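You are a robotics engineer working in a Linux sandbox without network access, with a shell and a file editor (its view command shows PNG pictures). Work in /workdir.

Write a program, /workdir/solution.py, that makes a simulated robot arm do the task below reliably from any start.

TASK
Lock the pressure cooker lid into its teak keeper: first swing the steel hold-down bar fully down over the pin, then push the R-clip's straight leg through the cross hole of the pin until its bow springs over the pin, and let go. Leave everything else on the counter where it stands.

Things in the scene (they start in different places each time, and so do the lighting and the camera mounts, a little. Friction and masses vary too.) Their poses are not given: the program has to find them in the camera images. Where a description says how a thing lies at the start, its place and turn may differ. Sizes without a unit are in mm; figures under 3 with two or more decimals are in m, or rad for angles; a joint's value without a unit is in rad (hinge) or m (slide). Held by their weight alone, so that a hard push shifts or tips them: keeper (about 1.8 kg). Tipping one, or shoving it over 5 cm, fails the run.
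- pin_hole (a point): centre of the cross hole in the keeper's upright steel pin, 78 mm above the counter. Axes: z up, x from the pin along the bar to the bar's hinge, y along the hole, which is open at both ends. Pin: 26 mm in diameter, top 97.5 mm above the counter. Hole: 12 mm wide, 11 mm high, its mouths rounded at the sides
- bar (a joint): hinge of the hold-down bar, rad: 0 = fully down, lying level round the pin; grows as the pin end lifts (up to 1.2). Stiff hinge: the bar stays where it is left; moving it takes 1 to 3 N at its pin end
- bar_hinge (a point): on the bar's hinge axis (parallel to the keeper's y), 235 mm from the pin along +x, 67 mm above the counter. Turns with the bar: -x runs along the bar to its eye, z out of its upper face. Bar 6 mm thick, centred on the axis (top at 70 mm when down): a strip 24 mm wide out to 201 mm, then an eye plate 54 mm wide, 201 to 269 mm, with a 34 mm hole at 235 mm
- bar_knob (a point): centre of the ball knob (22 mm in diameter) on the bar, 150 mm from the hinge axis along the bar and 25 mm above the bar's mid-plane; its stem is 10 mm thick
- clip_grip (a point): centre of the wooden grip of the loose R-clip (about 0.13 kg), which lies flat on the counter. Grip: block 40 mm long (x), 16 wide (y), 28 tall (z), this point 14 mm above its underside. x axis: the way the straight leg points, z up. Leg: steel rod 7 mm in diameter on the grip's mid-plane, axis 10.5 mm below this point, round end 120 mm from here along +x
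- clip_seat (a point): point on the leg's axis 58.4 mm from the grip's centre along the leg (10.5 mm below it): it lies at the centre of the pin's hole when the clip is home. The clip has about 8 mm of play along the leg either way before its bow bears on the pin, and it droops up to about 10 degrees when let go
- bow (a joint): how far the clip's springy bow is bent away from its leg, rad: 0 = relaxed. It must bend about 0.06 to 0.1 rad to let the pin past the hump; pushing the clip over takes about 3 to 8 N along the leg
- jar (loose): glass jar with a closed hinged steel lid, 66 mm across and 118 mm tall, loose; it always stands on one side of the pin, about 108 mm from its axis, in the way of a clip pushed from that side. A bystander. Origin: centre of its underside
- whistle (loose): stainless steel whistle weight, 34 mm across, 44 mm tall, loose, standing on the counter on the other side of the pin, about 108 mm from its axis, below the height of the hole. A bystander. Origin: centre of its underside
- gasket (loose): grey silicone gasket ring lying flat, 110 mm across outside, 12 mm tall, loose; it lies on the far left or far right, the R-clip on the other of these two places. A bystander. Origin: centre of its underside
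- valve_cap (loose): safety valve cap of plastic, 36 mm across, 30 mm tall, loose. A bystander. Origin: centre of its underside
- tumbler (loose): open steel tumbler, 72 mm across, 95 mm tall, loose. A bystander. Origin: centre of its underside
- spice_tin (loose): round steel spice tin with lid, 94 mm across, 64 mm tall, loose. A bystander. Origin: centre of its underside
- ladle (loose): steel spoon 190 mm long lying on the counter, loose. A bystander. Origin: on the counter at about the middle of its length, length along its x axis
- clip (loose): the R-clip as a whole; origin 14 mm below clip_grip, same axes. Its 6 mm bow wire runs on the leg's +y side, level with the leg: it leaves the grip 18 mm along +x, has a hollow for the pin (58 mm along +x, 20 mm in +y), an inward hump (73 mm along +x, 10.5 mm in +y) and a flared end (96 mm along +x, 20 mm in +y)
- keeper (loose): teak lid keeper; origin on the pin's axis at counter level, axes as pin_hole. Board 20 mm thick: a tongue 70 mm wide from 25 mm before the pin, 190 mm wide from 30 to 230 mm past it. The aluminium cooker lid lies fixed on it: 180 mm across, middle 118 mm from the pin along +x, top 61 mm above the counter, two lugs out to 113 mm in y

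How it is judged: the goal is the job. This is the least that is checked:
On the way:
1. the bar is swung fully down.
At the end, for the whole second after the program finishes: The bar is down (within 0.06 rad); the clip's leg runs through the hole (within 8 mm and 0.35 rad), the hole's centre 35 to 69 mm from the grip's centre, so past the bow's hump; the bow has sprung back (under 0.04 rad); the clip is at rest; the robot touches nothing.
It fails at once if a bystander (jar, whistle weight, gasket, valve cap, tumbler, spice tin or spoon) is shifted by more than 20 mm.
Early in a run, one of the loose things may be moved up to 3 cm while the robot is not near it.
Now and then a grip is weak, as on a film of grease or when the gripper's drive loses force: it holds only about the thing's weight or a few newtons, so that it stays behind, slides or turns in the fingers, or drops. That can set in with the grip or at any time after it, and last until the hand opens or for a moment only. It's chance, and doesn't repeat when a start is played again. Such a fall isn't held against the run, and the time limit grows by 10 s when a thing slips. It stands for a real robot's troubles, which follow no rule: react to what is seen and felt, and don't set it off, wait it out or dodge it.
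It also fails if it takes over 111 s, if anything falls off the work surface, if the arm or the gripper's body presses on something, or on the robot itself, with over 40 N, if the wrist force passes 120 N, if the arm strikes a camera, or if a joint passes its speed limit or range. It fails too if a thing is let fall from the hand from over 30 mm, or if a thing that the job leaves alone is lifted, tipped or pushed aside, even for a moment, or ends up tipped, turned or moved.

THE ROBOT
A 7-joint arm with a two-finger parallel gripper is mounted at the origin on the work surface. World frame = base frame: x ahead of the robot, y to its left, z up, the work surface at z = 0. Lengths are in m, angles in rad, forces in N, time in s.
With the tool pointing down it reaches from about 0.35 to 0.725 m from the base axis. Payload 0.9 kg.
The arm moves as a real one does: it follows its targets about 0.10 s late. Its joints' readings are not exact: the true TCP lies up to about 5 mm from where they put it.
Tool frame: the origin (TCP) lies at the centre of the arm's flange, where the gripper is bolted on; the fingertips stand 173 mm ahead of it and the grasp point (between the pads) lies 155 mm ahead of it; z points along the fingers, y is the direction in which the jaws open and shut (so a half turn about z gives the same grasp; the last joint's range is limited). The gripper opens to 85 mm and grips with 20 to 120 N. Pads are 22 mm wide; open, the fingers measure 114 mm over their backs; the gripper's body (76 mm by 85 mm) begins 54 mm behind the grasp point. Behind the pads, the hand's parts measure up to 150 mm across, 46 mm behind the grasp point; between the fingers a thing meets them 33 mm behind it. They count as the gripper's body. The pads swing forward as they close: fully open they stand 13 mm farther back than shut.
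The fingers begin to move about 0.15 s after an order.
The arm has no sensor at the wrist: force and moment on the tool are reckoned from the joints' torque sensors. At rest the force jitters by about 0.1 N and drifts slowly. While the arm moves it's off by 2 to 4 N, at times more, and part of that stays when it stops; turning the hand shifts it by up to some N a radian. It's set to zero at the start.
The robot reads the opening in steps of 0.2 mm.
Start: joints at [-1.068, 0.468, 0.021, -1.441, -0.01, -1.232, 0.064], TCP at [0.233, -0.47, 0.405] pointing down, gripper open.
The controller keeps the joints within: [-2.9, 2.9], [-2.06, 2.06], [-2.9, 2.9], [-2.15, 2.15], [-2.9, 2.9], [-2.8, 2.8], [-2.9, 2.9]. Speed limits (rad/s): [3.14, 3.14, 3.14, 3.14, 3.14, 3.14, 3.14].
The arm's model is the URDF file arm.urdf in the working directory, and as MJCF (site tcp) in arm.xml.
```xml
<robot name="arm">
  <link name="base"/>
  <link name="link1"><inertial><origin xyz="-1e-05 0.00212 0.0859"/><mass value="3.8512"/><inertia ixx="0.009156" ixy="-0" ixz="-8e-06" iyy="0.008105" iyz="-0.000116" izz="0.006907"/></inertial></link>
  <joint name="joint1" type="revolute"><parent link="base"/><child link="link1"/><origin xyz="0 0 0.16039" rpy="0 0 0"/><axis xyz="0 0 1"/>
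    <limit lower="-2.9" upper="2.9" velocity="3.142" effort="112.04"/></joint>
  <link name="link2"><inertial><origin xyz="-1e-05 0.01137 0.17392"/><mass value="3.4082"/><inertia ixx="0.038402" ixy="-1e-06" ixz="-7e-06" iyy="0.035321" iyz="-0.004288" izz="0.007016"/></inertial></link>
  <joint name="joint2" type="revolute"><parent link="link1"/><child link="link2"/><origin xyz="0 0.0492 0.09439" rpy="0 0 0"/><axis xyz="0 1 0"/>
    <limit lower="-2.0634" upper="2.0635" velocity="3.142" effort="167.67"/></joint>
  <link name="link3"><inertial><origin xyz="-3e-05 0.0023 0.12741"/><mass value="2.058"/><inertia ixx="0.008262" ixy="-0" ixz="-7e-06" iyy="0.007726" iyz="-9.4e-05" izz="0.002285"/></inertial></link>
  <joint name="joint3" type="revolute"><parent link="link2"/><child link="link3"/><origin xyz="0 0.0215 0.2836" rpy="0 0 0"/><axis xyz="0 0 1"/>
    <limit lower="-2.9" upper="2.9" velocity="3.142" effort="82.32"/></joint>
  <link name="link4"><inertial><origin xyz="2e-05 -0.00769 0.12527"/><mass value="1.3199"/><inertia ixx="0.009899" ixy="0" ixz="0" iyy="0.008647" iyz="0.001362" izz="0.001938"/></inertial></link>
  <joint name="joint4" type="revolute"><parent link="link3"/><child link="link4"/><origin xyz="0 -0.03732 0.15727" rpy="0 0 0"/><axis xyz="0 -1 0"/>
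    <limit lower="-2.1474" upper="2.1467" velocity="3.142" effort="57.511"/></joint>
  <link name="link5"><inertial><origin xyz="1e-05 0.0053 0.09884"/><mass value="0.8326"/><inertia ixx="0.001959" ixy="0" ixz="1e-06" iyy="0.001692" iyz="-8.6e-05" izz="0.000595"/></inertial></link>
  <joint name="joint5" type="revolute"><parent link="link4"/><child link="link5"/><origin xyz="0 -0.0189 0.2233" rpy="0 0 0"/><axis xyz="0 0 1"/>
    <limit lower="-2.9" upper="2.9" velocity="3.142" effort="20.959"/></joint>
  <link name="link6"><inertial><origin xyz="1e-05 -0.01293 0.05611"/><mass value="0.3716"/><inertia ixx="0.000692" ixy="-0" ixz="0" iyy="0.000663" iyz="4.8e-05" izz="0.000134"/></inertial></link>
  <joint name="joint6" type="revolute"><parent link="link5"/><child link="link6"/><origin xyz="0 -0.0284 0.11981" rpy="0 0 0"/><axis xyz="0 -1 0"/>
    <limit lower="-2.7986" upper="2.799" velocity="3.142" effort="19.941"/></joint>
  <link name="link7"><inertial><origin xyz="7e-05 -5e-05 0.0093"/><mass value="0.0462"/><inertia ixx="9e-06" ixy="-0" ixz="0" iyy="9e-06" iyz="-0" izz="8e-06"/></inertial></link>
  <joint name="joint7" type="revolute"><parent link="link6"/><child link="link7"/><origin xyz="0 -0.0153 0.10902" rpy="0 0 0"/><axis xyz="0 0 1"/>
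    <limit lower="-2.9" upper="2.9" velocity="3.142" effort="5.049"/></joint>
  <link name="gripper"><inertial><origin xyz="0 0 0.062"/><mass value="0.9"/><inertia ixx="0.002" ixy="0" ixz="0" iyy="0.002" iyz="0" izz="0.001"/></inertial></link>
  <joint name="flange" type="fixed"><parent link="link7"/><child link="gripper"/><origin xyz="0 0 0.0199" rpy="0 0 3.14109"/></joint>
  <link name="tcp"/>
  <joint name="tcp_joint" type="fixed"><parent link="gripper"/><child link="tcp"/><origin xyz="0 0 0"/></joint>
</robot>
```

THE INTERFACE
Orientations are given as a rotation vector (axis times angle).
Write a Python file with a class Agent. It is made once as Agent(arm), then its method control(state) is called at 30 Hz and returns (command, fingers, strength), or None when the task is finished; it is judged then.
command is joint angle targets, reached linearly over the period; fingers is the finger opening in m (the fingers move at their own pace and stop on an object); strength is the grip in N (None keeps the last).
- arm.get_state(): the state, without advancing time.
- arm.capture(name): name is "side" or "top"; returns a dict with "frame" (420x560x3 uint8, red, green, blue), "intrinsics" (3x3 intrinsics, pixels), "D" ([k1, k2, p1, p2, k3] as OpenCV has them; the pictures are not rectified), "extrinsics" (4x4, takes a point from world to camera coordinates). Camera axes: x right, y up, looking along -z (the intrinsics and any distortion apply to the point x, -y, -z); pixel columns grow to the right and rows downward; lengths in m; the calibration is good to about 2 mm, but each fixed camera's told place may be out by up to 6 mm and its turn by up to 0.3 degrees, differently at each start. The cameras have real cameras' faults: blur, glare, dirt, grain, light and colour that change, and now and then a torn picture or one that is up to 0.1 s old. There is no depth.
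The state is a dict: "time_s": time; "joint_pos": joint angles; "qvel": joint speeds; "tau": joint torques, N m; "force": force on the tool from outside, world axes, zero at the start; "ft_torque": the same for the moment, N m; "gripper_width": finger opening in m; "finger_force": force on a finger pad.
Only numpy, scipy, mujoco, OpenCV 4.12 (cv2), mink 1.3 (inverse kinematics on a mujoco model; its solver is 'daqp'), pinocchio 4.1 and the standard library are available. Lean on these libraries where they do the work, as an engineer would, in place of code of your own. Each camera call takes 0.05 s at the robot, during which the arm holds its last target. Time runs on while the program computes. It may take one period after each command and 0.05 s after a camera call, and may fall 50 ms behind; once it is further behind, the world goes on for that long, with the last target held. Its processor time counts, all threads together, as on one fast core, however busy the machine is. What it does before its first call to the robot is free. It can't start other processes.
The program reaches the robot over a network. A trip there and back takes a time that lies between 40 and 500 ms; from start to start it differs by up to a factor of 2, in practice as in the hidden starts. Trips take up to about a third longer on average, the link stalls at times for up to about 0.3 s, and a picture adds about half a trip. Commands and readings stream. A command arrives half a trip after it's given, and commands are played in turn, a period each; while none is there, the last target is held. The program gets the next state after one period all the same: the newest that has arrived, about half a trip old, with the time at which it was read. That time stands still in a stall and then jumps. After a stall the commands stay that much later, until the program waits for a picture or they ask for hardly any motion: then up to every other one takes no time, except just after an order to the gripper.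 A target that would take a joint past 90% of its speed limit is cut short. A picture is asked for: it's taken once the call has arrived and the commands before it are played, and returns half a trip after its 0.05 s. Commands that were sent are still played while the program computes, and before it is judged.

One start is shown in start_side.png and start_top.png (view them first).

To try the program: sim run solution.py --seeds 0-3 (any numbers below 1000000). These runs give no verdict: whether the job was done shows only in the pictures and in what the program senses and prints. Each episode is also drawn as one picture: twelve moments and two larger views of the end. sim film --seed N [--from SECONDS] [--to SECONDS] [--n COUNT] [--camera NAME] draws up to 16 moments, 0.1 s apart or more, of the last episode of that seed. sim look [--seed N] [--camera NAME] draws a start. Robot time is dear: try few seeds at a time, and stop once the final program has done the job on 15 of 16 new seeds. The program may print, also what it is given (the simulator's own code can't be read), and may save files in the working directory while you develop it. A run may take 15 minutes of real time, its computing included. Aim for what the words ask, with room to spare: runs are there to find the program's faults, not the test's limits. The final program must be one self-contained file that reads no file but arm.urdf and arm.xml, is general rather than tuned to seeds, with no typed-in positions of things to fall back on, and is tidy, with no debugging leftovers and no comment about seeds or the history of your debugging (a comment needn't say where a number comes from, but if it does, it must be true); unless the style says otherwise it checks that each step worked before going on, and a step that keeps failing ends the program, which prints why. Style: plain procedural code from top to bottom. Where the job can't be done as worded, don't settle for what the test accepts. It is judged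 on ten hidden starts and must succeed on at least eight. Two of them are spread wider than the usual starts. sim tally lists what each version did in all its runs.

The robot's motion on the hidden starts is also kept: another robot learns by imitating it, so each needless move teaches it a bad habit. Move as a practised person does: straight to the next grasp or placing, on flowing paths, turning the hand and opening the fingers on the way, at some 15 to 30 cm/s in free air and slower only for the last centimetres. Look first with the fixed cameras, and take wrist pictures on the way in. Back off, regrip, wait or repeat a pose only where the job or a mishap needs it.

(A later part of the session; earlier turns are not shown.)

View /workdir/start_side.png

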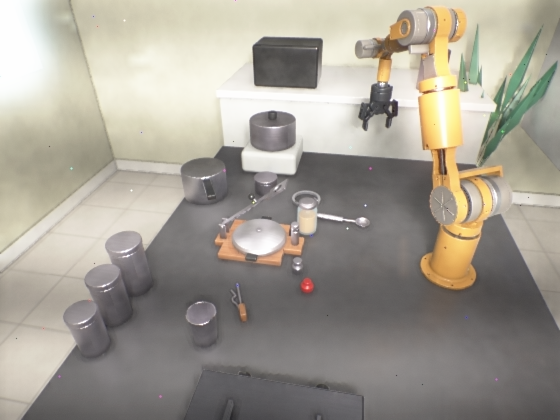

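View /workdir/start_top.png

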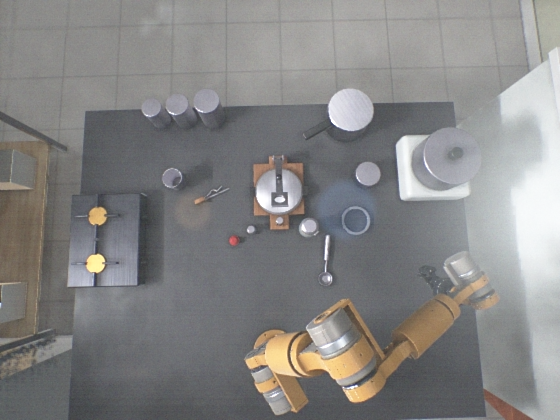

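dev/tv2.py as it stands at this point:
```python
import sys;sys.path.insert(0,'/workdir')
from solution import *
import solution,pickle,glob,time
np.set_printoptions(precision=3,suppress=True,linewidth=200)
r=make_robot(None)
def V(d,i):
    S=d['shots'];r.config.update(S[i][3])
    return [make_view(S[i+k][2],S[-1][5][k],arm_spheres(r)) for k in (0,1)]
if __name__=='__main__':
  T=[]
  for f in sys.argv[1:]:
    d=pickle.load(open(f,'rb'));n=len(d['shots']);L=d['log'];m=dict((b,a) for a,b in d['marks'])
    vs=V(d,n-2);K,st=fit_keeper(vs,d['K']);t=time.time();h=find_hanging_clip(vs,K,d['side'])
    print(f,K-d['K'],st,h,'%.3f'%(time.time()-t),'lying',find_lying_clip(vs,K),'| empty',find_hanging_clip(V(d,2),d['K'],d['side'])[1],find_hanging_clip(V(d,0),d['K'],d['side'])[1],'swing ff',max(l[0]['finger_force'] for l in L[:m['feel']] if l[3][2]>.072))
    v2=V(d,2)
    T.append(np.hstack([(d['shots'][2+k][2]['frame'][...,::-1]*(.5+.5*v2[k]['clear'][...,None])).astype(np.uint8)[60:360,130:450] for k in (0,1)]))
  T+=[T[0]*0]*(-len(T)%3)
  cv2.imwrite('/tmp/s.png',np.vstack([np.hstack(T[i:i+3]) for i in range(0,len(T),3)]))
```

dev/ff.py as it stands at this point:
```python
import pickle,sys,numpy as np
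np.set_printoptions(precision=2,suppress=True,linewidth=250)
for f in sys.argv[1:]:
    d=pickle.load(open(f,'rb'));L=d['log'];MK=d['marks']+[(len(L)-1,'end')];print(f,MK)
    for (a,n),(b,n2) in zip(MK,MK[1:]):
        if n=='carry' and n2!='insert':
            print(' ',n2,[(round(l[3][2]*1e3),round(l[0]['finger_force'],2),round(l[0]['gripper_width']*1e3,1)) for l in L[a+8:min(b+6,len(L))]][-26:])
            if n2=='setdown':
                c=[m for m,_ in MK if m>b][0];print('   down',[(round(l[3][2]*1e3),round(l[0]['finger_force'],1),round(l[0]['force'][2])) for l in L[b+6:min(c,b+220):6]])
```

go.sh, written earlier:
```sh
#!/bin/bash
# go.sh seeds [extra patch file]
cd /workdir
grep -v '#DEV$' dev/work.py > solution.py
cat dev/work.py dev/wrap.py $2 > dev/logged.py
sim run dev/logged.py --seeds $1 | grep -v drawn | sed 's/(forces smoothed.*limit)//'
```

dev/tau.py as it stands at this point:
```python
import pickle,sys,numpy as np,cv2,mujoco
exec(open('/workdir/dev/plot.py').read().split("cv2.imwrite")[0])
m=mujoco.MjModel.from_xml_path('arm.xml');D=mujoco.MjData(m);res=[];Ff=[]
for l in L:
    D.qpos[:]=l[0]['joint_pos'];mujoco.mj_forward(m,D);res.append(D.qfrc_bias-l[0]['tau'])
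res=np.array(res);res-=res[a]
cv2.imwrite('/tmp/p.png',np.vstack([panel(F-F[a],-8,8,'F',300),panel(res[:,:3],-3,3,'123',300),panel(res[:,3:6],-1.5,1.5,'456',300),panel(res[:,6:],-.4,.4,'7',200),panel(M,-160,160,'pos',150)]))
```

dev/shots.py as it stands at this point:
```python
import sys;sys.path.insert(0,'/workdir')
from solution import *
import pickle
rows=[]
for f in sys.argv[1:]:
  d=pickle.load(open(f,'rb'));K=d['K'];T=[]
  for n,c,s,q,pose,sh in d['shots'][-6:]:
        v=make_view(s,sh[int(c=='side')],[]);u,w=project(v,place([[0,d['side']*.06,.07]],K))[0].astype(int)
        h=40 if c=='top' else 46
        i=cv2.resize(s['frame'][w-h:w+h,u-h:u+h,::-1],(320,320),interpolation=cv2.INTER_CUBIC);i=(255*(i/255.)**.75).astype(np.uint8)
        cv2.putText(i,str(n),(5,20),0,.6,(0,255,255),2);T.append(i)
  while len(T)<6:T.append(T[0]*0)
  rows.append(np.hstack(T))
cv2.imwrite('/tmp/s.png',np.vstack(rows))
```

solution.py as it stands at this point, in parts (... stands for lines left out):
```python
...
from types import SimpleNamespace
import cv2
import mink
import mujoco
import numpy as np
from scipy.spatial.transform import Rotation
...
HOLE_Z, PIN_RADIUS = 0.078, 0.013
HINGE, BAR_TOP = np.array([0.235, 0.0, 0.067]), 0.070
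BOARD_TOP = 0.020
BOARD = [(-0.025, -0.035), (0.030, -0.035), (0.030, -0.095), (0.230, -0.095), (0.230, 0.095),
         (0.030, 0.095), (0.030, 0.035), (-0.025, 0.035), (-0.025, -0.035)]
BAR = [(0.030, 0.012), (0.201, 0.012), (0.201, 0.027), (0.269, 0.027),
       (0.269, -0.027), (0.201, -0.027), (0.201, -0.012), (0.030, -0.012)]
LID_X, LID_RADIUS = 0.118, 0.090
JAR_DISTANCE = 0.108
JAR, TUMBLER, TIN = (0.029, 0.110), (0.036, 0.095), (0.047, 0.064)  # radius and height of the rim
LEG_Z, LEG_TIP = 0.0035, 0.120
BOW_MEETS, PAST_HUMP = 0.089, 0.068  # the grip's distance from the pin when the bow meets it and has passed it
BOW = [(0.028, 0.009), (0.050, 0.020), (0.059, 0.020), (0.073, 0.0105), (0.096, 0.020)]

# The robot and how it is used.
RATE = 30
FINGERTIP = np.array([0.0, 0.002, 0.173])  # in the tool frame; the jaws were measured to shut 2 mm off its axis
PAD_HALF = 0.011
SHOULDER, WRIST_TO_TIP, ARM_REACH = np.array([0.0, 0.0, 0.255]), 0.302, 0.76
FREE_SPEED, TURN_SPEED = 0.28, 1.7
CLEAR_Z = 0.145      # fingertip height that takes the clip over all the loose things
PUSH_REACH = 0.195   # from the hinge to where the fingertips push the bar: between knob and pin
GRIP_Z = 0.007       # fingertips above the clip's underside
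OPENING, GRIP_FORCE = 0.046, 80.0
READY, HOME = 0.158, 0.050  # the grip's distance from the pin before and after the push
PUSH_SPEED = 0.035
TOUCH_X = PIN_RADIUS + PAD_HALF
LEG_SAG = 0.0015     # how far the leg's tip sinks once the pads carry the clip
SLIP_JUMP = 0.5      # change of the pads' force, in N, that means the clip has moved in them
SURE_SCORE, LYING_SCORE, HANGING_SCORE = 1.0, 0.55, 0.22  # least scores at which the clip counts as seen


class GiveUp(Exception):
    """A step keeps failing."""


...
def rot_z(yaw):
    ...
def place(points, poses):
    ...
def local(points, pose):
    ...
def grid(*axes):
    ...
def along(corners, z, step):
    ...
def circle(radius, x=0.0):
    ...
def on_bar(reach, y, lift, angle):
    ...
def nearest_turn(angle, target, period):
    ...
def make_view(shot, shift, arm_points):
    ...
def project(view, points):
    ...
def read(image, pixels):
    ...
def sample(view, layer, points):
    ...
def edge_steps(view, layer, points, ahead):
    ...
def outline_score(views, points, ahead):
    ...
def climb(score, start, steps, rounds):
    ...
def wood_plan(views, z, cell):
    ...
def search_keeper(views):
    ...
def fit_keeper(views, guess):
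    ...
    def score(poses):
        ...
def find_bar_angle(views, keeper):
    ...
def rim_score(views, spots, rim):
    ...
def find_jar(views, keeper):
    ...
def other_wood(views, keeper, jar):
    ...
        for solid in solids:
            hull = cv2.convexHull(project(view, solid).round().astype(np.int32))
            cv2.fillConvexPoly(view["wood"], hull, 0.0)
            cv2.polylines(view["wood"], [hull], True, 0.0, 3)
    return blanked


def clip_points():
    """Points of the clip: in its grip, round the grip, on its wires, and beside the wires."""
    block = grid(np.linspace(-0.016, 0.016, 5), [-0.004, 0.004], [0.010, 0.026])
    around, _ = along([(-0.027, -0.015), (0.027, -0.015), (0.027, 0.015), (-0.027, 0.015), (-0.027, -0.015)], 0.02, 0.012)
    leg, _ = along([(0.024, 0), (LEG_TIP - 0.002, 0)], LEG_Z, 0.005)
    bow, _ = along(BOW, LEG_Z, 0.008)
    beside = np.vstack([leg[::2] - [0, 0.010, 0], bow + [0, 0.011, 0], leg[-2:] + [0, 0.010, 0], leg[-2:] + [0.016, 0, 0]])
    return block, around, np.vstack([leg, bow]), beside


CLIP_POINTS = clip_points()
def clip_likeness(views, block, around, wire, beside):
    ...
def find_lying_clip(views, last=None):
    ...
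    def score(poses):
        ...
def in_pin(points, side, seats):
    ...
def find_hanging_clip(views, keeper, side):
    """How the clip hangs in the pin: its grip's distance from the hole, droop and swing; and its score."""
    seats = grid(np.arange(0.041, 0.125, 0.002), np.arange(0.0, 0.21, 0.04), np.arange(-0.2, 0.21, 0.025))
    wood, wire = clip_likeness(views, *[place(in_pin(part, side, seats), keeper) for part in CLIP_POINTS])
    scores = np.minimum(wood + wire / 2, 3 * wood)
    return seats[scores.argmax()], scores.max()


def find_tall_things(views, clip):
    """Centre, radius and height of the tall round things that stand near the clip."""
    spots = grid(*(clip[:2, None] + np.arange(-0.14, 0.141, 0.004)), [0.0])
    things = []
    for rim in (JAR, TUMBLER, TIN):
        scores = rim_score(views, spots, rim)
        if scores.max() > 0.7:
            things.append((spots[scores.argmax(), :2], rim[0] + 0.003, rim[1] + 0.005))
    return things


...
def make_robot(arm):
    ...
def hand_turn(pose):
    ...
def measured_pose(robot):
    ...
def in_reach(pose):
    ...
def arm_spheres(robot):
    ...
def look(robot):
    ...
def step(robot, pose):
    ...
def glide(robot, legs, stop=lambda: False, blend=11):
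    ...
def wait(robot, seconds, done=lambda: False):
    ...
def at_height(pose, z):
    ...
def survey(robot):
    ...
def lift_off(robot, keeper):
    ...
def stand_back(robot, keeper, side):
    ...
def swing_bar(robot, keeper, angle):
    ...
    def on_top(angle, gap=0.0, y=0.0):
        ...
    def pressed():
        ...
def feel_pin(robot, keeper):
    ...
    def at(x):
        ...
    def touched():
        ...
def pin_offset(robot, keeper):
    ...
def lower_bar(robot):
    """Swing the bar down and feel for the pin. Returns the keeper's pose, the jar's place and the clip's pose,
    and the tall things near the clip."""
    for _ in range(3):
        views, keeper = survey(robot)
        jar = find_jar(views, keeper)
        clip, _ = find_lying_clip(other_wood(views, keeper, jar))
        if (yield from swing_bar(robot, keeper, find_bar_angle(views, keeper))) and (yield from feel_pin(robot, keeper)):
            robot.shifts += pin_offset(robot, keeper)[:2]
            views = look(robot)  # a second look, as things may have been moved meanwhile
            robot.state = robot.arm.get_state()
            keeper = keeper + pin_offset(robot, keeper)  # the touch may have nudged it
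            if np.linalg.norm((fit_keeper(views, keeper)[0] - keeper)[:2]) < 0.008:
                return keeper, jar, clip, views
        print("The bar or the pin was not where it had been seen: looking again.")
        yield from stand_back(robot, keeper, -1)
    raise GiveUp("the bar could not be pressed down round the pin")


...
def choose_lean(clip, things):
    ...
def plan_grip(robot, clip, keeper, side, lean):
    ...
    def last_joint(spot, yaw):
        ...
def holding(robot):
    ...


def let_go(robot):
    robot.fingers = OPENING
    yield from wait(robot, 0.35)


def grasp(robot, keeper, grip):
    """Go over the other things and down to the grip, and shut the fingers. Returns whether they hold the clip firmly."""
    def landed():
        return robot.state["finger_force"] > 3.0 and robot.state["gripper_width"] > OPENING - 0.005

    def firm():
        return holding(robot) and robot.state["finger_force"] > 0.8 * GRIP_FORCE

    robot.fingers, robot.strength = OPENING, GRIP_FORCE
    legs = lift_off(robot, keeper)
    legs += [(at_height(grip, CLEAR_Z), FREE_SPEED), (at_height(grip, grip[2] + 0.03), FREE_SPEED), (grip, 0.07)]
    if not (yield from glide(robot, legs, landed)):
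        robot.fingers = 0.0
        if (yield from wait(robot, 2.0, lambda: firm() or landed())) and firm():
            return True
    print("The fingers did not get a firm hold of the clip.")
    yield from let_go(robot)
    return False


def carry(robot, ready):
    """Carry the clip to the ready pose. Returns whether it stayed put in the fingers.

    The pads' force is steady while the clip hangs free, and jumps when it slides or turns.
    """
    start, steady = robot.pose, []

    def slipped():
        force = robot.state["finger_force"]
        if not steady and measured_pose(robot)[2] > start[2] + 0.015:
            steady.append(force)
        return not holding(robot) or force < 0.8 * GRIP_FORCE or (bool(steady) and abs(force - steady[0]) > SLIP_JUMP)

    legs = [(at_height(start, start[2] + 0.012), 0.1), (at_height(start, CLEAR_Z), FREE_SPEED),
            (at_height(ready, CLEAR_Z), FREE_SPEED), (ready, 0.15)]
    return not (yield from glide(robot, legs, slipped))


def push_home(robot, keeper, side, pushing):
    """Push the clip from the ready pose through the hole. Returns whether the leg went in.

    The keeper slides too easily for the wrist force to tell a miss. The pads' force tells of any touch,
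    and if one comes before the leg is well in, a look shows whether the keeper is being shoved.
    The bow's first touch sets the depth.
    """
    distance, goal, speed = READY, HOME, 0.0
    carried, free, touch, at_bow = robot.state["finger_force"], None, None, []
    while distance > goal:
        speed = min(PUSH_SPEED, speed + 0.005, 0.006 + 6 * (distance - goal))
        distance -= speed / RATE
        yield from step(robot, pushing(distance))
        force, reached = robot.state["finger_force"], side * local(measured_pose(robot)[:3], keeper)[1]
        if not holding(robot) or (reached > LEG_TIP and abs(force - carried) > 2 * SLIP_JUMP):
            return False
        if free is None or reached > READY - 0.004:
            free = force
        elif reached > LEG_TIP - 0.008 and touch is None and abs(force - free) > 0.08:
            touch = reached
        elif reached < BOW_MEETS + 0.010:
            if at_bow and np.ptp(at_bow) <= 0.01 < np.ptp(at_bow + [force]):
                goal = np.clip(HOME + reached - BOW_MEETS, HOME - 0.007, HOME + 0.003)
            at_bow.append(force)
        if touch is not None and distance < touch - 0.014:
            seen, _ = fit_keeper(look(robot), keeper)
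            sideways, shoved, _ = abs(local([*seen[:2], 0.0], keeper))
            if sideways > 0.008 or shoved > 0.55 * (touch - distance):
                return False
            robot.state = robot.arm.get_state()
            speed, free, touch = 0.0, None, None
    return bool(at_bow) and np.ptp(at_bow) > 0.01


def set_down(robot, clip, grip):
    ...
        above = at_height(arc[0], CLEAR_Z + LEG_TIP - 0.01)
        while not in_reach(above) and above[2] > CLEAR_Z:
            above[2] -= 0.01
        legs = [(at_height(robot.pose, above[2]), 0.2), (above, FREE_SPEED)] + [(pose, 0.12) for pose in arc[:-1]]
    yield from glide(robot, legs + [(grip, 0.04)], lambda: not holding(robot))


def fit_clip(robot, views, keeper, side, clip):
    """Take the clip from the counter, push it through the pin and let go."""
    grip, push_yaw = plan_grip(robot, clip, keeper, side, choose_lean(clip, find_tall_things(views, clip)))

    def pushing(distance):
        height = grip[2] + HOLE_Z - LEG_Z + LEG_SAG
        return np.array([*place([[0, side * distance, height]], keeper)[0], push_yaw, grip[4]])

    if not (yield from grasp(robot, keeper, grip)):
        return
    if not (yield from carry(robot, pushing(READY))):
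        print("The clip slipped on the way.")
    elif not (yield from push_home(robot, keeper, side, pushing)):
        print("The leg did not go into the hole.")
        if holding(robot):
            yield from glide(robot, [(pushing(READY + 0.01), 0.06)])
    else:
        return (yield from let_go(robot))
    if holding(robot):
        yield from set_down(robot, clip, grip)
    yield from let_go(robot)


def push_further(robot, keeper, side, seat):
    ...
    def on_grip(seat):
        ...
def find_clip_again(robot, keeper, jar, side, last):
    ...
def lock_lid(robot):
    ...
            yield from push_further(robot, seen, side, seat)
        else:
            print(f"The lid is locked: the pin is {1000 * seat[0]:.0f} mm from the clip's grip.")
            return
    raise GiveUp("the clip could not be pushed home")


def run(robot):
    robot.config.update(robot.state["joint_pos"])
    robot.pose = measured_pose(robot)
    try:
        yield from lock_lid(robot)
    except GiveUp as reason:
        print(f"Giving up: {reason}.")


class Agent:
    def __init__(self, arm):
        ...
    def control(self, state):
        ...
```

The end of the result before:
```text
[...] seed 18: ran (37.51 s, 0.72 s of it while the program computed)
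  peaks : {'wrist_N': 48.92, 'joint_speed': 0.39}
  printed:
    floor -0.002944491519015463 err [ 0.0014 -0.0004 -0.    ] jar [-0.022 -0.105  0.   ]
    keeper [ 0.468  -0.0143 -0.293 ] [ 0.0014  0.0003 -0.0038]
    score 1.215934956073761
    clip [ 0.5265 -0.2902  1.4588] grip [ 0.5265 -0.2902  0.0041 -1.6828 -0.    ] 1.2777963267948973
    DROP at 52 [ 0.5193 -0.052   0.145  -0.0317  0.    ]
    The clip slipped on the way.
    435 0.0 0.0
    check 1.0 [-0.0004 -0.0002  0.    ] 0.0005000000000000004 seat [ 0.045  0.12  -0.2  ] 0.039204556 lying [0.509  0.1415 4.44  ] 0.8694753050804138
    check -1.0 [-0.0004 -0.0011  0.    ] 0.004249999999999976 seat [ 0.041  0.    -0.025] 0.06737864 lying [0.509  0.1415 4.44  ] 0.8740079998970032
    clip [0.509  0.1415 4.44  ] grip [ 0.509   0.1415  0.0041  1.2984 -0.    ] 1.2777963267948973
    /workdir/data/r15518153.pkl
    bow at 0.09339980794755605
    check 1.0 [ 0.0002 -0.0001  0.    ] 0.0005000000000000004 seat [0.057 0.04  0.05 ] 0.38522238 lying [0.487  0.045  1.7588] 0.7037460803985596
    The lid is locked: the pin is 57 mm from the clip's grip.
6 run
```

```bash
cd /workdir; cat > dev/drops.py <<'E'
import sys;sys.path.insert(0,'/workdir/dev')
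from tv2 import *
rows=[]
for a in sys.argv[1:]:
    f,i,x,y=a.split(',');i=int(i);d=pickle.load(open(f'data/r{f}.pkl','rb'));vs=V(d,i);T=[]
    for k in (0,1):
        u,w=project(vs[k],np.array([float(x),float(y),.01])).astype(int);h=40
        im=cv2.resize(d['shots'][i+k][2]['frame'][w-h:w+h,u-h:u+h,::-1],(400,400),interpolation=cv2.INTER_CUBIC);im=cv2.normalize(im,None,0,255,cv2.NORM_MINMAX);im=(255*(im/255.)**.8).astype(np.uint8)
        cv2.putText(im,a,(0,15),0,.5,(0,255,255));T.append(im)
    rows.append(np.hstack(T))
rows+=[rows[0]*0]*(-len(rows)%2)
cv2.imwrite('/tmp/s.png',np.vstack([np.hstack(rows[i:i+2]) for i in range(0,len(rows),2)]))
E
python dev/drops.py 15478659,6,.455,.09 15478017,4,.41,-.38 15500589,6,.52,.3 15518153,6,.5,.11 15478659,10,.45,-.07 15500589,12,.48,.06; sim film --seed 13 --from 14 --to 25 --n 4 --camera top;  sim film --seed 16 --from 14 --to 22 --n 4 --camera top
```

View /tmp/s.png

```text
picture: /workdir/pics/part_3_13.png
picture: /workdir/pics/part_4_16.png
```

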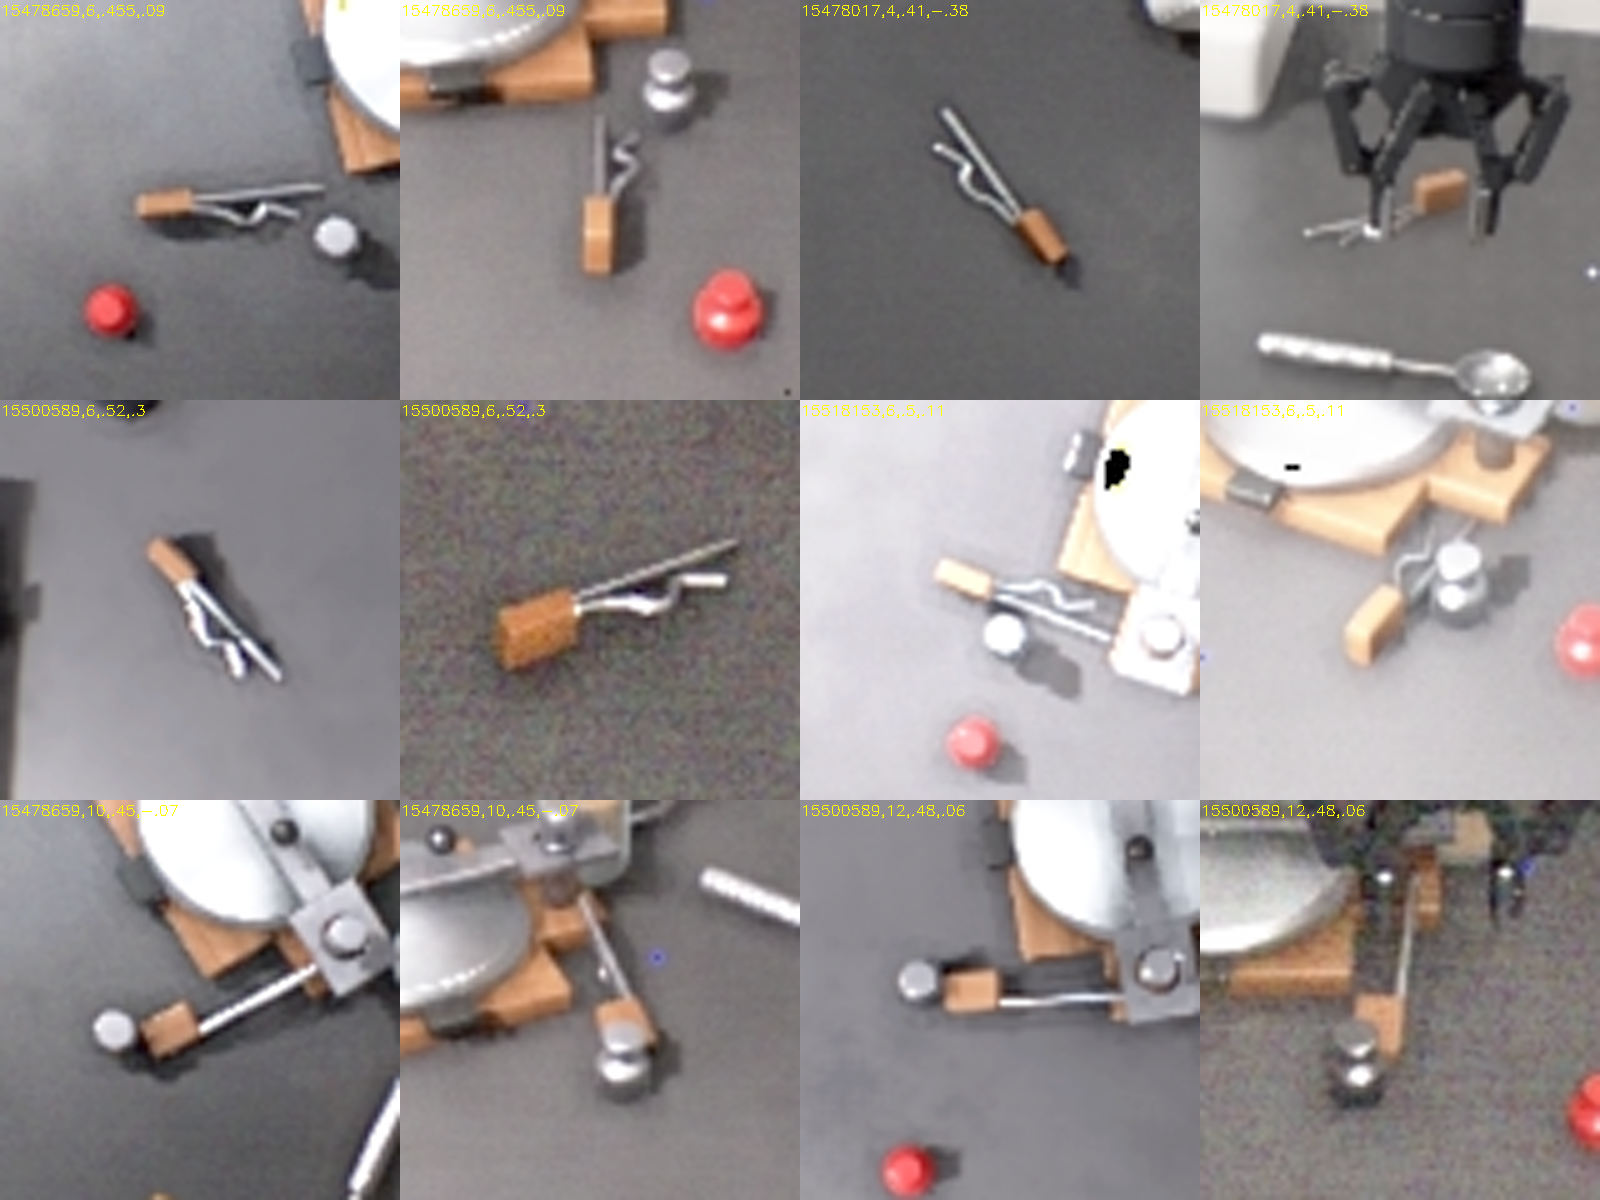

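```bash
cd /workdir; python dev/ff.py data/r15478017.pkl | cut -c1-900; cat > dev/ffstat.py <<'E'
import pickle,sys,numpy as np,glob
np.set_printoptions(precision=2,suppress=True,linewidth=250)
for f in sys.argv[1:]:
    d=pickle.load(open(f,'rb'));L=d['log'];MK=d['marks']+[(len(L)-1,'end')]
    for (a,n),(b,n2) in zip(MK,MK[1:]):
        if n=='carry' and n2=='insert':
            z=np.array([l[3][2] for l in L[a:b+10]]);G=np.array([l[0]['finger_force'] for l in L[a:b+10]]);i=np.argmax(z>z[0]+.015)
            print(f[5:-4],'%.2f %.2f'%(G[0],G[i]),'dev %.2f %.2f'%((G[i:]-G[i]).min(),(G[i:]-G[i]).max()),end=' | ')
E
python dev/ffstat.py data/r*.pkl
```

```text
data/r15478017.pkl [(0, 'swing'), (197, 'felt'), (197, 'toclip'), (309, 'grip'), (331, 'carry'), (450, 'toclip'), (527, 'grip'), (547, 'carry'), (580, 'setdown'), (727, 'toclip'), (764, 'grip'), (785, 'carry'), (793, 'setdown'), (848, 'toclip'), (886, 'grip'), (908, 'carry'), (991, 'insert'), (1091, 'open'), (1137, 'end')]
  toclip [(149, 0.0, 45.9), (152, 0.0, 45.9), (155, 0.0, 45.9), (158, 0.0, 45.9), (159, 0.0, 45.9), (162, 0.0, 45.9), (163, 0.0, 45.9), (165, 0.0, 45.9), (169, 0.0, 45.9), (172, 0.0, 45.9), (173, 0.0, 45.9), (176, 0.0, 45.9), (177, 0.0, 45.9), (179, 0.0, 45.9), (182, 0.0, 45.9), (184, 0.0, 45.9), (186, 0.0, 45.9), (188, 0.0, 45.9), (190, 0.0, 45.9), (194, 0.0, 45.9), (196, 0.0, 45.9), (210, 0.0, 45.9), (210, 0.0, 45.9), (210, 0.0, 45.9), (210, 0.0, 45.9), (210, 0.0, 45.9)]
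  setdown [(4, 81.51, 14.3), (4, 81.39, 14.3), (4, 79.9, 14.3), (4, 79.24, 14.3), (5, 79.22, 14.3), (7, 79.21, 14.3), (10, 79.19, 14.3), (15, 79.18, 14.3), (20, 79.18, 14.3), (21, 79.18, 14.3), (28, 79.18, 14.3), (45, 79.19, 14.3), (54, 79.19, 14.3), (61, 79.19, 14.3), (64, 79.19, 14.3), (73, 79.19, 14.3), (92, 79.2, 14.3), (97, 79.2, 14.3), (106, 79.2, 14.3), (118, 79.2, 14.3), (125, 78.67, 14.3), (132, 78.67, 14.3), (137, 32.27, 15.3), (141, 12.49, 15.8), (142, 54.07, 14.5), (144, 82.37, 14.1)]
   down [(144, 82.4, 1), (145, 82.4, 1), (155, 82.4, -1), (192, 82.4, -3), (231, 82.5, -1), (258, 82.5, 0), (245, 82.4, 1), (223, 82.4, 2), (199, 82.4, 2), (173, 82.4, 0), (149, 82.4, 1), (126, 82.4, 2), (113, 82.4, 1), (101, 82.4, 0), (87, 82.4, 2), (66, 82.4, 1), (49, 82.4, 2), (22, 82.4, 0), (11, 84.2, 12), (6, 84.0, 11), (6, 59.3, 10), (4, 0.0, 3), (9, 0.0, -1), (52, 0.0, 0)]
  setdown [(4, 30.18, 15.4), (4, 19.57, 15.6), (4, 18.09, 15.6), (4, 17.78, 15.6), (4, 17.76, 15.6), (4, 17.73, 15.6)]
   down [(4, 17.7, 3), (12, 16.8, 1), (14, 16.5, 1), (8, 15.8, 2), (5, 17.6, 6), (4, 0.0, 4), (4, 0.0, 4), (20, 0.0, -2), (69, 0.0, 1)]
r14401787 41.79 0.00 dev 0.00 0.00 | r14403658 78.27 77.95 dev 0.00 0.06 | r14775213 81.94 79.10 dev -0.10 0.01 | r14775423 80.74 79.54 dev 0.00 0.07 | r14775503 62.75 79.22 dev -0.17 0.01 | r14777383 82.40 79.63 dev -0.11 2.76 | r14806174 81.56 79.80 dev -0.15 0.02 | r14806305 81.00 78.25 dev 0.00 0.13 | r15090352 82.30 80.25 dev -0.06 0.03 | r15090884 81.39 80.05 dev -0.17 0.01 | r15092886 80.61 79.41 dev -0.10 0.05 | r15093175 80.64 78.13 dev 0.00 0.10 | r15112760 81.27 79.54 dev -0.01 0.11 | r15112860 80.99 78.95 dev -0.14 0.00 | r15112860 80.89 79.02 dev -0.14 0.00 | r15478017 80.80 78.96 dev -0.05 0.01 | r15478659 78.17 77.16 dev -0.02 0.03 | r15500589 68.50 78.30 dev -0.08 0.01 | r15518153 80.40 77.70 dev 0.00 0.09 |
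```

```bash
cd /workdir; python - <<'E'
s=open('dev/work.py').read()
def rep(a,b):
    global s
    assert s.count(a)==1,(s.count(a),a)
    s=s.replace(a,b)
a=s.index('def clip_points');b=s.index('def find_tall_things')
s=s[:a]+'''def leg_height(up):
    """Of the leg's axis over the grip's lower face; up is 1, or -1 for a clip that has fallen on its back."""
    return GRIP_MIDDLE - up * LEG_DROP


def clip_points(up):
    """Points of the clip: in its grip, round the grip, on its wires, and beside the wires."""
    block = grid(np.linspace(-0.016, 0.016, 5), [-0.004, 0.004], [0.010, 0.026])
    around, _ = along([(-0.027, -0.015), (0.027, -0.015), (0.027, 0.015), (-0.027, 0.015), (-0.027, -0.015)], 0.02, 0.012)
    leg, _ = along([(0.024, 0), (LEG_TIP - 0.002, 0)], leg_height(up), 0.005)
    bow, _ = along(BOW, leg_height(up), 0.008)
    beside = np.vstack([leg[::2] - [0, 0.010, 0], bow + [0, 0.011, 0], leg[-2:] + [0, 0.010, 0], leg[-2:] + [0.016, 0, 0]])
    return [part * [1, up, 1] for part in (block, around, np.vstack([leg, bow]), beside)]


def clip_likeness(views, block, around, wire, beside):
    """How much wood shows in the grip, and how much wire along the leg and bow."""
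    return (sum(sample(view, "wood", block).mean(-1) - sample(view, "wood", around).mean(-1) for view in views),
            sum(sample(view, "wire", wire).mean(-1) - sample(view, "wire", beside).mean(-1) for view in views))


def find_lying_clip(views, last=None, up=1):
    """The clip on the counter as (x, y, yaw, up), and its score, which is higher if it lies much as it last did."""
    parts = clip_points(up)

    def score(poses):
        wood, wire = clip_likeness(views, *[place(part, poses) for part in parts])
        return np.minimum(wood + wire, 5 * wood)

    plan, cells = wood_plan(views, 0.018, 0.004)
    blobs = cv2.GaussianBlur(plan, (0, 0), 2) - cv2.GaussianBlur(plan, (0, 0), 6)
    radius = np.linalg.norm(cells[..., :2], axis=-1)
    peaks = (blobs == cv2.dilate(blobs, np.ones((9, 9)))) & (radius > 0.32) & (radius < 0.79)
    found = []
    for cell in cells[peaks][np.argsort(-blobs[peaks])[:8]]:
        tries = grid(*(cell[:2, None] + [-0.005, 0, 0.005]), np.arange(0, 2 * np.pi, 0.07))
        pose, likeness = climb(score, tries[score(tries).argmax()], [0.002, 0.002, 0.03], 4)
        as_before = (last is not None and last[3] == up
                     and np.linalg.norm(pose[:2] - last[:2]) < 0.045 and np.cos(pose[2] - last[2]) > 0.94)
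        found.append((np.append(pose, up), likeness + AS_BEFORE_BONUS * as_before))
    return max(found, key=lambda fit: fit[1])


def in_pin(points, side, up, seats):
    """Keeper coordinates of the points of a clip that hangs in the pin at seats (distance, droop, swing)."""
    distance, droop, swing = np.transpose(seats)
    turns = Rotation.from_euler("ZY", np.column_stack([swing - side * np.pi / 2, -droop])).as_matrix()
    from_hole = points - [0, 0, leg_height(up)] - distance[:, None, None] * [1, 0, 0]
    return from_hole @ turns.transpose(0, 2, 1) + [0, 0, HOLE_Z]


def find_hanging_clip(views, keeper, side, up):
    """The clip's seat in the pin: its grip's distance from the hole, its droop and its swing; and its score."""
    seats = grid(np.arange(0.041, 0.115, 0.002), np.arange(0.0, 0.21, 0.04), np.arange(-0.2, 0.21, 0.025))
    wood, wire = clip_likeness(views, *[place(in_pin(part, side, up, seats), keeper) for part in clip_points(up)])
    scores = np.minimum(wood + wire / 2, 3 * wood)
    return seats[scores.argmax()], scores.max()


'''+s[b:]
rep("LEG_Z, LEG_TIP = 0.0035, 0.120","GRIP_MIDDLE, LEG_DROP, LEG_TIP = 0.014, 0.0105, 0.120")
rep("SURE_SCORE, LYING_SCORE, HANGING_SCORE = 1.0, 0.55, 0.22  # least scores at which the clip counts as seen",
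"""
# Least scores at which the clip counts as seen.
SURE_SCORE, LYING_SCORE, AS_BEFORE_BONUS = 1.0, 0.6, 0.65
HANGING_SCORE, EXPECTED_HANGING_SCORE = 0.25, 0.16""")
rep('''    """Swing the bar down and feel for the pin. Returns the keeper's pose, the jar's place and the clip's pose,
    and the tall things near the clip."""''','''    """Swing the bar down and feel for the pin. Returns fresh views, the keeper, the jar, and the clip as first seen."""''')
rep("return keeper, jar, clip, views","return views, keeper, jar, clip")
a=s.index('def grasp(');b=s.index('def carry(')
s=s[:a]+'''def grasp(robot, keeper, grip, last_speed):
    """Go over the other things and down to the grip, and shut the fingers. Returns whether they hold the clip firmly."""
    def landed():
        return robot.state["finger_force"] > 3.0 and robot.state["gripper_width"] > OPENING - 0.003

    def firm():
        return holding(robot) and robot.state["finger_force"] > 0.8 * GRIP_FORCE

    robot.fingers, robot.strength = OPENING, GRIP_FORCE
    legs = lift_off(robot, keeper)
    legs += [(at_height(grip, CLEAR_Z), FREE_SPEED), (at_height(grip, grip[2] + 0.03), FREE_SPEED), (grip, last_speed)]
    mark("toclip")#DEV
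    if not (yield from glide(robot, legs, landed)):
        mark("grip")#DEV
        robot.fingers = 0.0
        yield from wait(robot, 2.0, lambda: firm() or landed())
    if landed():
        print("A finger came down on something.")
        robot.fingers = OPENING
        return False
    if firm():
        return True
    width = robot.state["gripper_width"]
    yield from let_go(robot)
    if 0.023 < width < 0.031:
        yield from glide(robot, lift_off(robot, keeper))
        raise GiveUp("the clip lies on its side, and cannot be gripped so as to go into the pin")
    print("The fingers did not get a firm hold of the clip.")
    return False


'''+s[b:]
rep("shoved > 0.55 * (touch - distance)","shoved > 0.4 * (touch - distance)")
a=s.index('def fit_clip(');b=s.index('def run(robot)')
s=s[:a]+'''def fit_clip(robot, views, keeper, side, clip, last_speed):
    """Take the clip from the counter, push it through the pin and let go. Returns whether it was felt to go in."""
    grip, push_yaw = plan_grip(robot, clip, keeper, side, choose_lean(clip, find_tall_things(views, clip)))
    height = grip[2] + HOLE_Z - leg_height(clip[3]) + LEG_SAG
    robot.K = keeper; robot.side = side; robot.C = clip; print("clip", clip, "grip", grip, push_yaw)#DEV

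    def pushing(distance):
        # Taking up the hole's play towards the bow lets the bow pass with the least bending.
        play = side * clip[3] * np.interp(distance, [BOW_MEETS - 0.012, BOW_MEETS + 0.003], [0.002, 0.0])
        return np.array([*place([[play, side * distance, height]], keeper)[0], push_yaw, grip[4]])

    if not (yield from grasp(robot, keeper, grip, last_speed)):
        return False
    if not (yield from carry(robot, pushing(READY))):
        print("The clip slipped on the way.")
        print(len(LOG), robot.state["finger_force"], robot.state["gripper_width"])#DEV
    elif (yield from push_home(robot, keeper, side, pushing)):
        mark("open")#DEV
        yield from let_go(robot)
        return True
    else:
        print("The leg did not go into the hole.")
        if holding(robot):
            yield from glide(robot, [(pushing(READY + 0.01), 0.06)])
    if holding(robot):
        yield from set_down(robot, clip, grip)
    yield from let_go(robot)
    return False


def push_further(robot, keeper, side, up, seat):
    """Take the clip that hangs short of home in the pin, push it home and let go."""
    heading = keeper[2] - side * np.pi / 2
    yaw = nearest_turn(heading, robot.pose[3] + robot.config.q[6], np.pi)

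    def on_grip(seat):
        point = place(in_pin(np.array([[0, 0, GRIP_Z]]), side, up, [seat]), keeper)[0, 0]
        return np.array([*point[:2], point[2] + robot.floor, yaw + seat[2], -seat[1] * np.cos(yaw - heading)])

    if (yield from grasp(robot, keeper, on_grip(seat), LANDING_SPEED)):
        yield from glide(robot, [(on_grip([seat[0] - 0.005, 0, 0]), 0.02), (on_grip([HOME, 0, 0]), PUSH_SPEED)])
        yield from let_go(robot)


def look_for_clip(robot, keeper, jar, side, last, pushed):
    """Get out of the way and look. Returns the views, the keeper, and the clip's seat in the pin or else its pose."""
    near = np.sign(local(robot.pose[:3], keeper)[1])
    lookouts = [(near, SURE_SCORE), (-near, SURE_SCORE if pushed else LYING_SCORE)]
    if np.linalg.norm(robot.pose[:2] - last[:2]) < 0.06 and not pushed:
        lookouts.insert(0, (None, SURE_SCORE))  # from straight above where the clip lay
    for lookout, needed in lookouts:
        yield from (stand_back(robot, keeper, lookout) if lookout else glide(robot, lift_off(robot, keeper)))
        views = look(robot)
        seen, _ = fit_keeper(views, search_keeper(views))
        clip_views = other_wood(views, seen, jar)
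        seat, score = find_hanging_clip(clip_views, seen, side, last[3])
        print("check", lookout, local([*seen[:2], 0], keeper), "%.3f" % (seen[2] - keeper[2]), "seat", seat, score)#DEV
        if score > (EXPECTED_HANGING_SCORE if pushed else HANGING_SCORE):
            return views, seen, seat, None
        clip, score = max((find_lying_clip(clip_views, last, up) for up in (1, -1)), key=lambda fit: fit[1])
        print("lying", clip, score)#DEV
        if score > needed:
            return views, seen, None, clip
    raise GiveUp("the clip can be seen neither in the pin nor lying on the counter")


# ---------------------------------------------------------------- the job

def lock_lid(robot):
    views, keeper, jar, clip = yield from lower_bar(robot)
    side = -np.sign(local(jar, keeper)[1])  # push from the side away from the jar

    clip, score = find_lying_clip(other_wood(views, keeper, jar), clip)
    robot.side = side; print("score", score)#DEV
    pushed = False
    if score > SURE_SCORE:
        pushed = yield from fit_clip(robot, views, keeper, side, clip, LANDING_SPEED)

    for tries_left in range(5, -1, -1):
        views, seen, seat, lying = yield from look_for_clip(robot, keeper, jar, side, clip, pushed)
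        if seat is not None and seat[0] < PAST_HUMP:
            print(f"The lid is locked: the pin is {1000 * seat[0]:.0f} mm from the clip's grip.")
            return
        if not tries_left:
            raise GiveUp("the clip could not be pushed home")
        if seat is not None:
            print("The clip hangs short of home: pushing it further.")
            yield from push_further(robot, seen, side, clip[3], seat)
            pushed = True
            continue
        if np.linalg.norm((seen - keeper)[:2]) > 0.005:
            print("The keeper has shifted: feeling for the pin again.")
            _, keeper, jar, _ = yield from lower_bar(robot)
        fell = np.linalg.norm(lying[:2] - clip[:2]) > 0.045  # then it may lie among other things
        clip = lying
        pushed = yield from fit_clip(robot, views, keeper, side, clip, WARY_SPEED if fell else LANDING_SPEED)


'''+s[b:]
rep("PUSH_SPEED = 0.035\n","LANDING_SPEED, WARY_SPEED, PUSH_SPEED = 0.07, 0.02, 0.035\n")
open('dev/work.py','w').write(s)
E
grep -v '#DEV$' dev/work.py > solution.py
python - <<'E'
import sys;sys.path.insert(0,'/workdir/dev')
from tv2 import *
for f,i in (('15478659',6),('15500589',6),('15518153',6),('15478017',4)):
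    d=pickle.load(open(f'data/r{f}.pkl','rb'));vs=V(d,i);K=fit_keeper(vs,search_keeper(vs))[0];w=other_wood(vs,K,find_jar(vs,K))
    print(f,[find_lying_clip(w,None,u) for u in (1,-1)])
    C=find_lying_clip(w,None,-1)[0]
    for pitch in (0,.1,.2):
        P=[Rotation.from_euler('y',pitch).apply(p-[.02,0,0])+[.02,0,0] for p in clip_points(-1)]
        print('  ',pitch,climb(lambda ps:sum(clip_likeness(w,*[place(p,ps) for p in P])),C[:3],[.002,.002,.03],4))
E
dev/go.sh 19-26
```

```text
15478659 [(array([0.453, 0.124, 4.724, 1.   ]), np.float32(0.9595534)), (array([ 0.452,  0.123,  4.808, -1.   ]), np.float32(1.1058357))]
   0 (array([0.452, 0.123, 4.808]), np.float32(1.1058357))
   0.1 (array([0.451, 0.126, 4.819]), np.float32(1.1618805))
   0.2 (array([0.45 , 0.127, 4.838]), np.float32(1.2152114))
15500589 [(array([0.55 , 0.323, 3.72 , 1.   ]), np.float32(1.1893926)), (array([ 0.55 ,  0.323,  3.761, -1.   ]), np.float32(1.3792391))]
   0 (array([0.55 , 0.323, 3.761]), np.float32(1.3792391))
   0.1 (array([0.552, 0.324, 3.814]), np.float32(1.3389612))
   0.2 (array([0.554, 0.325, 3.874]), np.float32(1.4879291))
15518153 [(array([0.509, 0.142, 4.44 , 1.   ]), np.float32(0.874008)), (array([ 0.511,  0.131,  4.734, -1.   ]), np.float32(0.85862315))]
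   0 (array([0.511, 0.131, 4.734]), np.float32(0.85862315))
   0.1 (array([0.51 , 0.132, 4.756]), np.float32(0.82459486))
   0.2 (array([0.508, 0.125, 4.831]), np.float32(0.77258503))
15478017 [(array([ 0.385, -0.402,  0.609,  1.   ]), np.float32(1.3965647)), (array([ 0.38 , -0.401,  0.634, -1.   ]), np.float32(0.89038754))]
   0 (array([ 0.38 , -0.401,  0.634]), np.float32(0.89038754))
   0.1 (array([ 0.383, -0.4  ,  0.619]), np.float32(0.83322084))
   0.2 (array([ 0.381, -0.401,  0.604]), np.float32(0.88697684))
seed 19: ran (26.22 s, 0.32 s of it while the program computed)
  peaks : {'wrist_N': 47.29, 'joint_speed': 0.36}
  printed:
    floor -0.0026733091520527164 err [-0.004   0.0013  0.    ] jar [-0.018 -0.101  0.   ]
    keeper [ 0.4052  0.1199 -0.3105] [ 0.0012 -0.0005  0.    ]
    score 1.774246835708618
    clip [ 0.484  -0.2545  3.5925  1.    ] grip [ 0.484  -0.2545  0.0043  0.4509 -0.    ] 1.2602963267948974
    bow at 0.08354144432806268
    check 1.0 [-0.0003 -0.0028  0.    ] 0.013 seat [ 0.051  0.    -0.025] 0.4203167
    The lid is locked: the pin is 51 mm from the clip's grip.
    /workdir/data/r15666657.pkl
seed 20: ran (24.44 s, 0.33 s of it while the program computed)
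  peaks : {'wrist_N': 34.13, 'joint_speed': 0.5}
  printed:
    floor -0.0028407099273753122 err [-0.0026 -0.     -0.    ] jar [-0.018 -0.105  0.   ]
    keeper [ 0.4476 -0.0217  0.0183] [ 0.0017  0.0003 -0.0038]
    score 2.0972371339797973
    clip [ 0.3465 -0.3817  0.24    1.    ] grip [ 0.3465 -0.3817  0.0042  0.24    0.    ] -1.5525463267948953
    touch 0.12497132273995719 0.11016666666666645 0.0006192852999230021 0.00017635361568507532
    bow at 0.09058944525904818
    check 1.0 [ 0.0024 -0.0008  0.    ] 0.004 seat [ 0.057  0.16  -0.   ] 0.5213217
    The lid is locked: the pin is 57 mm from the clip's grip.
    /workdir/data/r15666539.pkl
seed 21: ran (36.68 s, 0.57 s of it while the program computed)
  peaks : {'wrist_N': 37.31, 'joint_speed': 0.48}
  printed:
    floor -0.0026485345859116882 err [ 0.0017 -0.0005 -0.    ] jar [-0.018  0.113  0.   ]
    keeper [ 0.4224  0.0488 -0.291 ] [ 0.0029 -0.0011 -0.0012]
    score 1.646657133102417
    clip [ 0.5763 -0.288   5.46    1.    ] grip [ 0.5763 -0.288   0.0044 -0.8232  0.    ] 1.2797963267948975
    The clip slipped on the way.
    314 62.29725122451782 0.014693999999999999
    check None [ 0.0021 -0.0044  0.    ] 0.031 seat [0.115 0.04  0.125] 0.49616373
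    The clip hangs short of home: pushing it further.
    The fingers did not get a firm hold of the clip.
    check -1.0 [-0.0004 -0.0019  0.    ] 0.010 seat [ 0.067  0.2   -0.   ] 0.07828741
    lying [ 0.5823 -0.2795  5.4525  1.    ] 1.7305634260177611
    clip [ 0.5823 -0.2795  5.4525  1.    ] grip [ 0.5823 -0.2795  0.0044 -0.8307  0.    ] 1.2797963267948975
    /workdir/data/r15667716.pkl
    bow at 0.09034032412736394
    check -1.0 [ 0.0003 -0.0018  0.    ] 0.011 seat [ 0.059  0.2   -0.075] 0.5396836
    The lid is locked: the pin is 59 mm from the clip's grip.
seed 22: ran (24.08 s, 0.33 s of it while the program computed)
  peaks : {'wrist_N': 42.44, 'joint_speed': 0.87}
  printed:
    floor -0.0028142822925269484 err [-0.0002 -0.     -0.    ] jar [-0.022 -0.105  0.   ]
    keeper [ 0.4365 -0.1017  0.1025] [ 0.0019  0.0004 -0.0075]
    score 2.1800428867340087
    clip [0.6038 0.353  2.7413 1.    ] grip [ 0.6038  0.353   0.009  -0.4003 -0.45  ] 1.6732963267948977
    bow at 0.08526403133512372
    check 1.0 [-0.0011  0.0028  0.    ] -0.018 seat [0.057 0.04  0.025] 0.2598342
    The lid is locked: the pin is 57 mm from the clip's grip.
    /workdir/data/r15665702.pkl
seed 23: ran (23.15 s, 0.33 s of it while the program computed)
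  peaks : {'wrist_N': 24.75, 'joint_speed': 0.33}
  printed:
    floor -0.002850429329308457 err [-0.0021  0.0006  0.    ] jar [-0.026 -0.109  0.   ]
    keeper [ 0.4508  0.0329 -0.273 ] [ 0.0002 -0.0018  0.005 ]
    score 1.5028156280517577
    clip [ 0.523  -0.2967  1.7363  1.    ] grip [ 0.523  -0.2967  0.0041 -1.4053 -0.    ] 1.2977963267948973
    bow at 0.0865842231884423
    check 1.0 [ 0.0007 -0.0002  0.    ] 0.003 seat [0.057 0.    0.05 ] 0.37169898
    The lid is locked: the pin is 57 mm from the clip's grip.
    /workdir/data/r15686599.pkl
seed 24: ran (23.27 s, 0.34 s of it while the program computed)
  peaks : {'wrist_N': 27.8, 'joint_speed': 0.28}
  printed:
    floor -0.002943696509576099 err [0.0019 0.     0.    ] jar [-0.018  0.117  0.   ]
    keeper [ 0.4621 -0.1021  0.0145] [ 0.0063 -0.0013  0.0162]
    score 2.626737380027771
    clip [0.5913 0.3185 4.255  1.    ] grip [ 0.5913  0.3185  0.0041  1.1134 -0.    ] -1.5562963267948953
    bow at 0.09716465808199792
    check -1.0 [0.0008 0.0003 0.    ] -0.010 seat [ 0.055  0.08  -0.05 ] 0.69674414
    The lid is locked: the pin is 55 mm from the clip's grip.
    /workdir/data/r15687696.pkl
seed 25: ran (22.65 s, 0.33 s of it while the program computed)
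  peaks : {'wrist_N': 29.65, 'joint_speed': 0.24}
  printed:
    floor -0.0027973058410066254 err [ 0.0048 -0.0005 -0.    ] jar [-0.018  0.117  0.   ]
    keeper [ 0.4272 -0.1393 -0.0927] [ 0.0023 -0.0015  0.005 ]
    score 2.28423490524292
    clip [0.4608 0.375  4.2925 1.    ] grip [ 0.4608  0.375   0.0042  1.1509 -0.    ] -1.6635463267948956
    bow at 0.09276744889545956
    check -1.0 [ 0.001 -0.001  0.   ] 0.005 seat [0.055 0.16  0.075] 0.7210142
    The lid is locked: the pin is 55 mm from the clip's grip.
    /workdir/data/r15687566.pkl
seed 26: ran (30.33 s, 0.58 s of it while the program computed)
  peaks : {'wrist_N': 31.78, 'joint_speed': 0.61}
  printed:
    floor -0.0028470421275468005 err [0.0028 0.0004 0.    ] jar [-0.018 -0.105  0.   ]
    keeper [0.4466 0.0921 0.1438] [ 0.0006 -0.0012  0.005 ]
    score 1.851155424118042
    clip [0.5038 0.2723 1.9963 1.    ] grip [ 0.5038  0.2723  0.0042 -1.1453 -0.    ] 1.7145463267948977
    The clip slipped on the way.
    318 14.644483923912048 0.015623999999999999
    check None [ 0.0004 -0.0003  0.    ] -0.001 seat [0.095 0.16  0.175] 0.03720919
    lying [0.5105 0.2733 1.9888 1.    ] 1.895847702026367
    clip [0.5105 0.2733 1.9888 1.    ] grip [ 0.5105  0.2733  0.0042 -1.1528 -0.    ] 1.7145463267948977
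    /workdir/data/r15698766.pkl
    bow at 0.07714956795441061
    check 1.0 [ 0.0001 -0.0006  0.    ] 0.000 seat [0.057 0.2   0.05 ] 0.4704765
    The lid is locked: the pin is 57 mm from the clip's grip.
8 run
```

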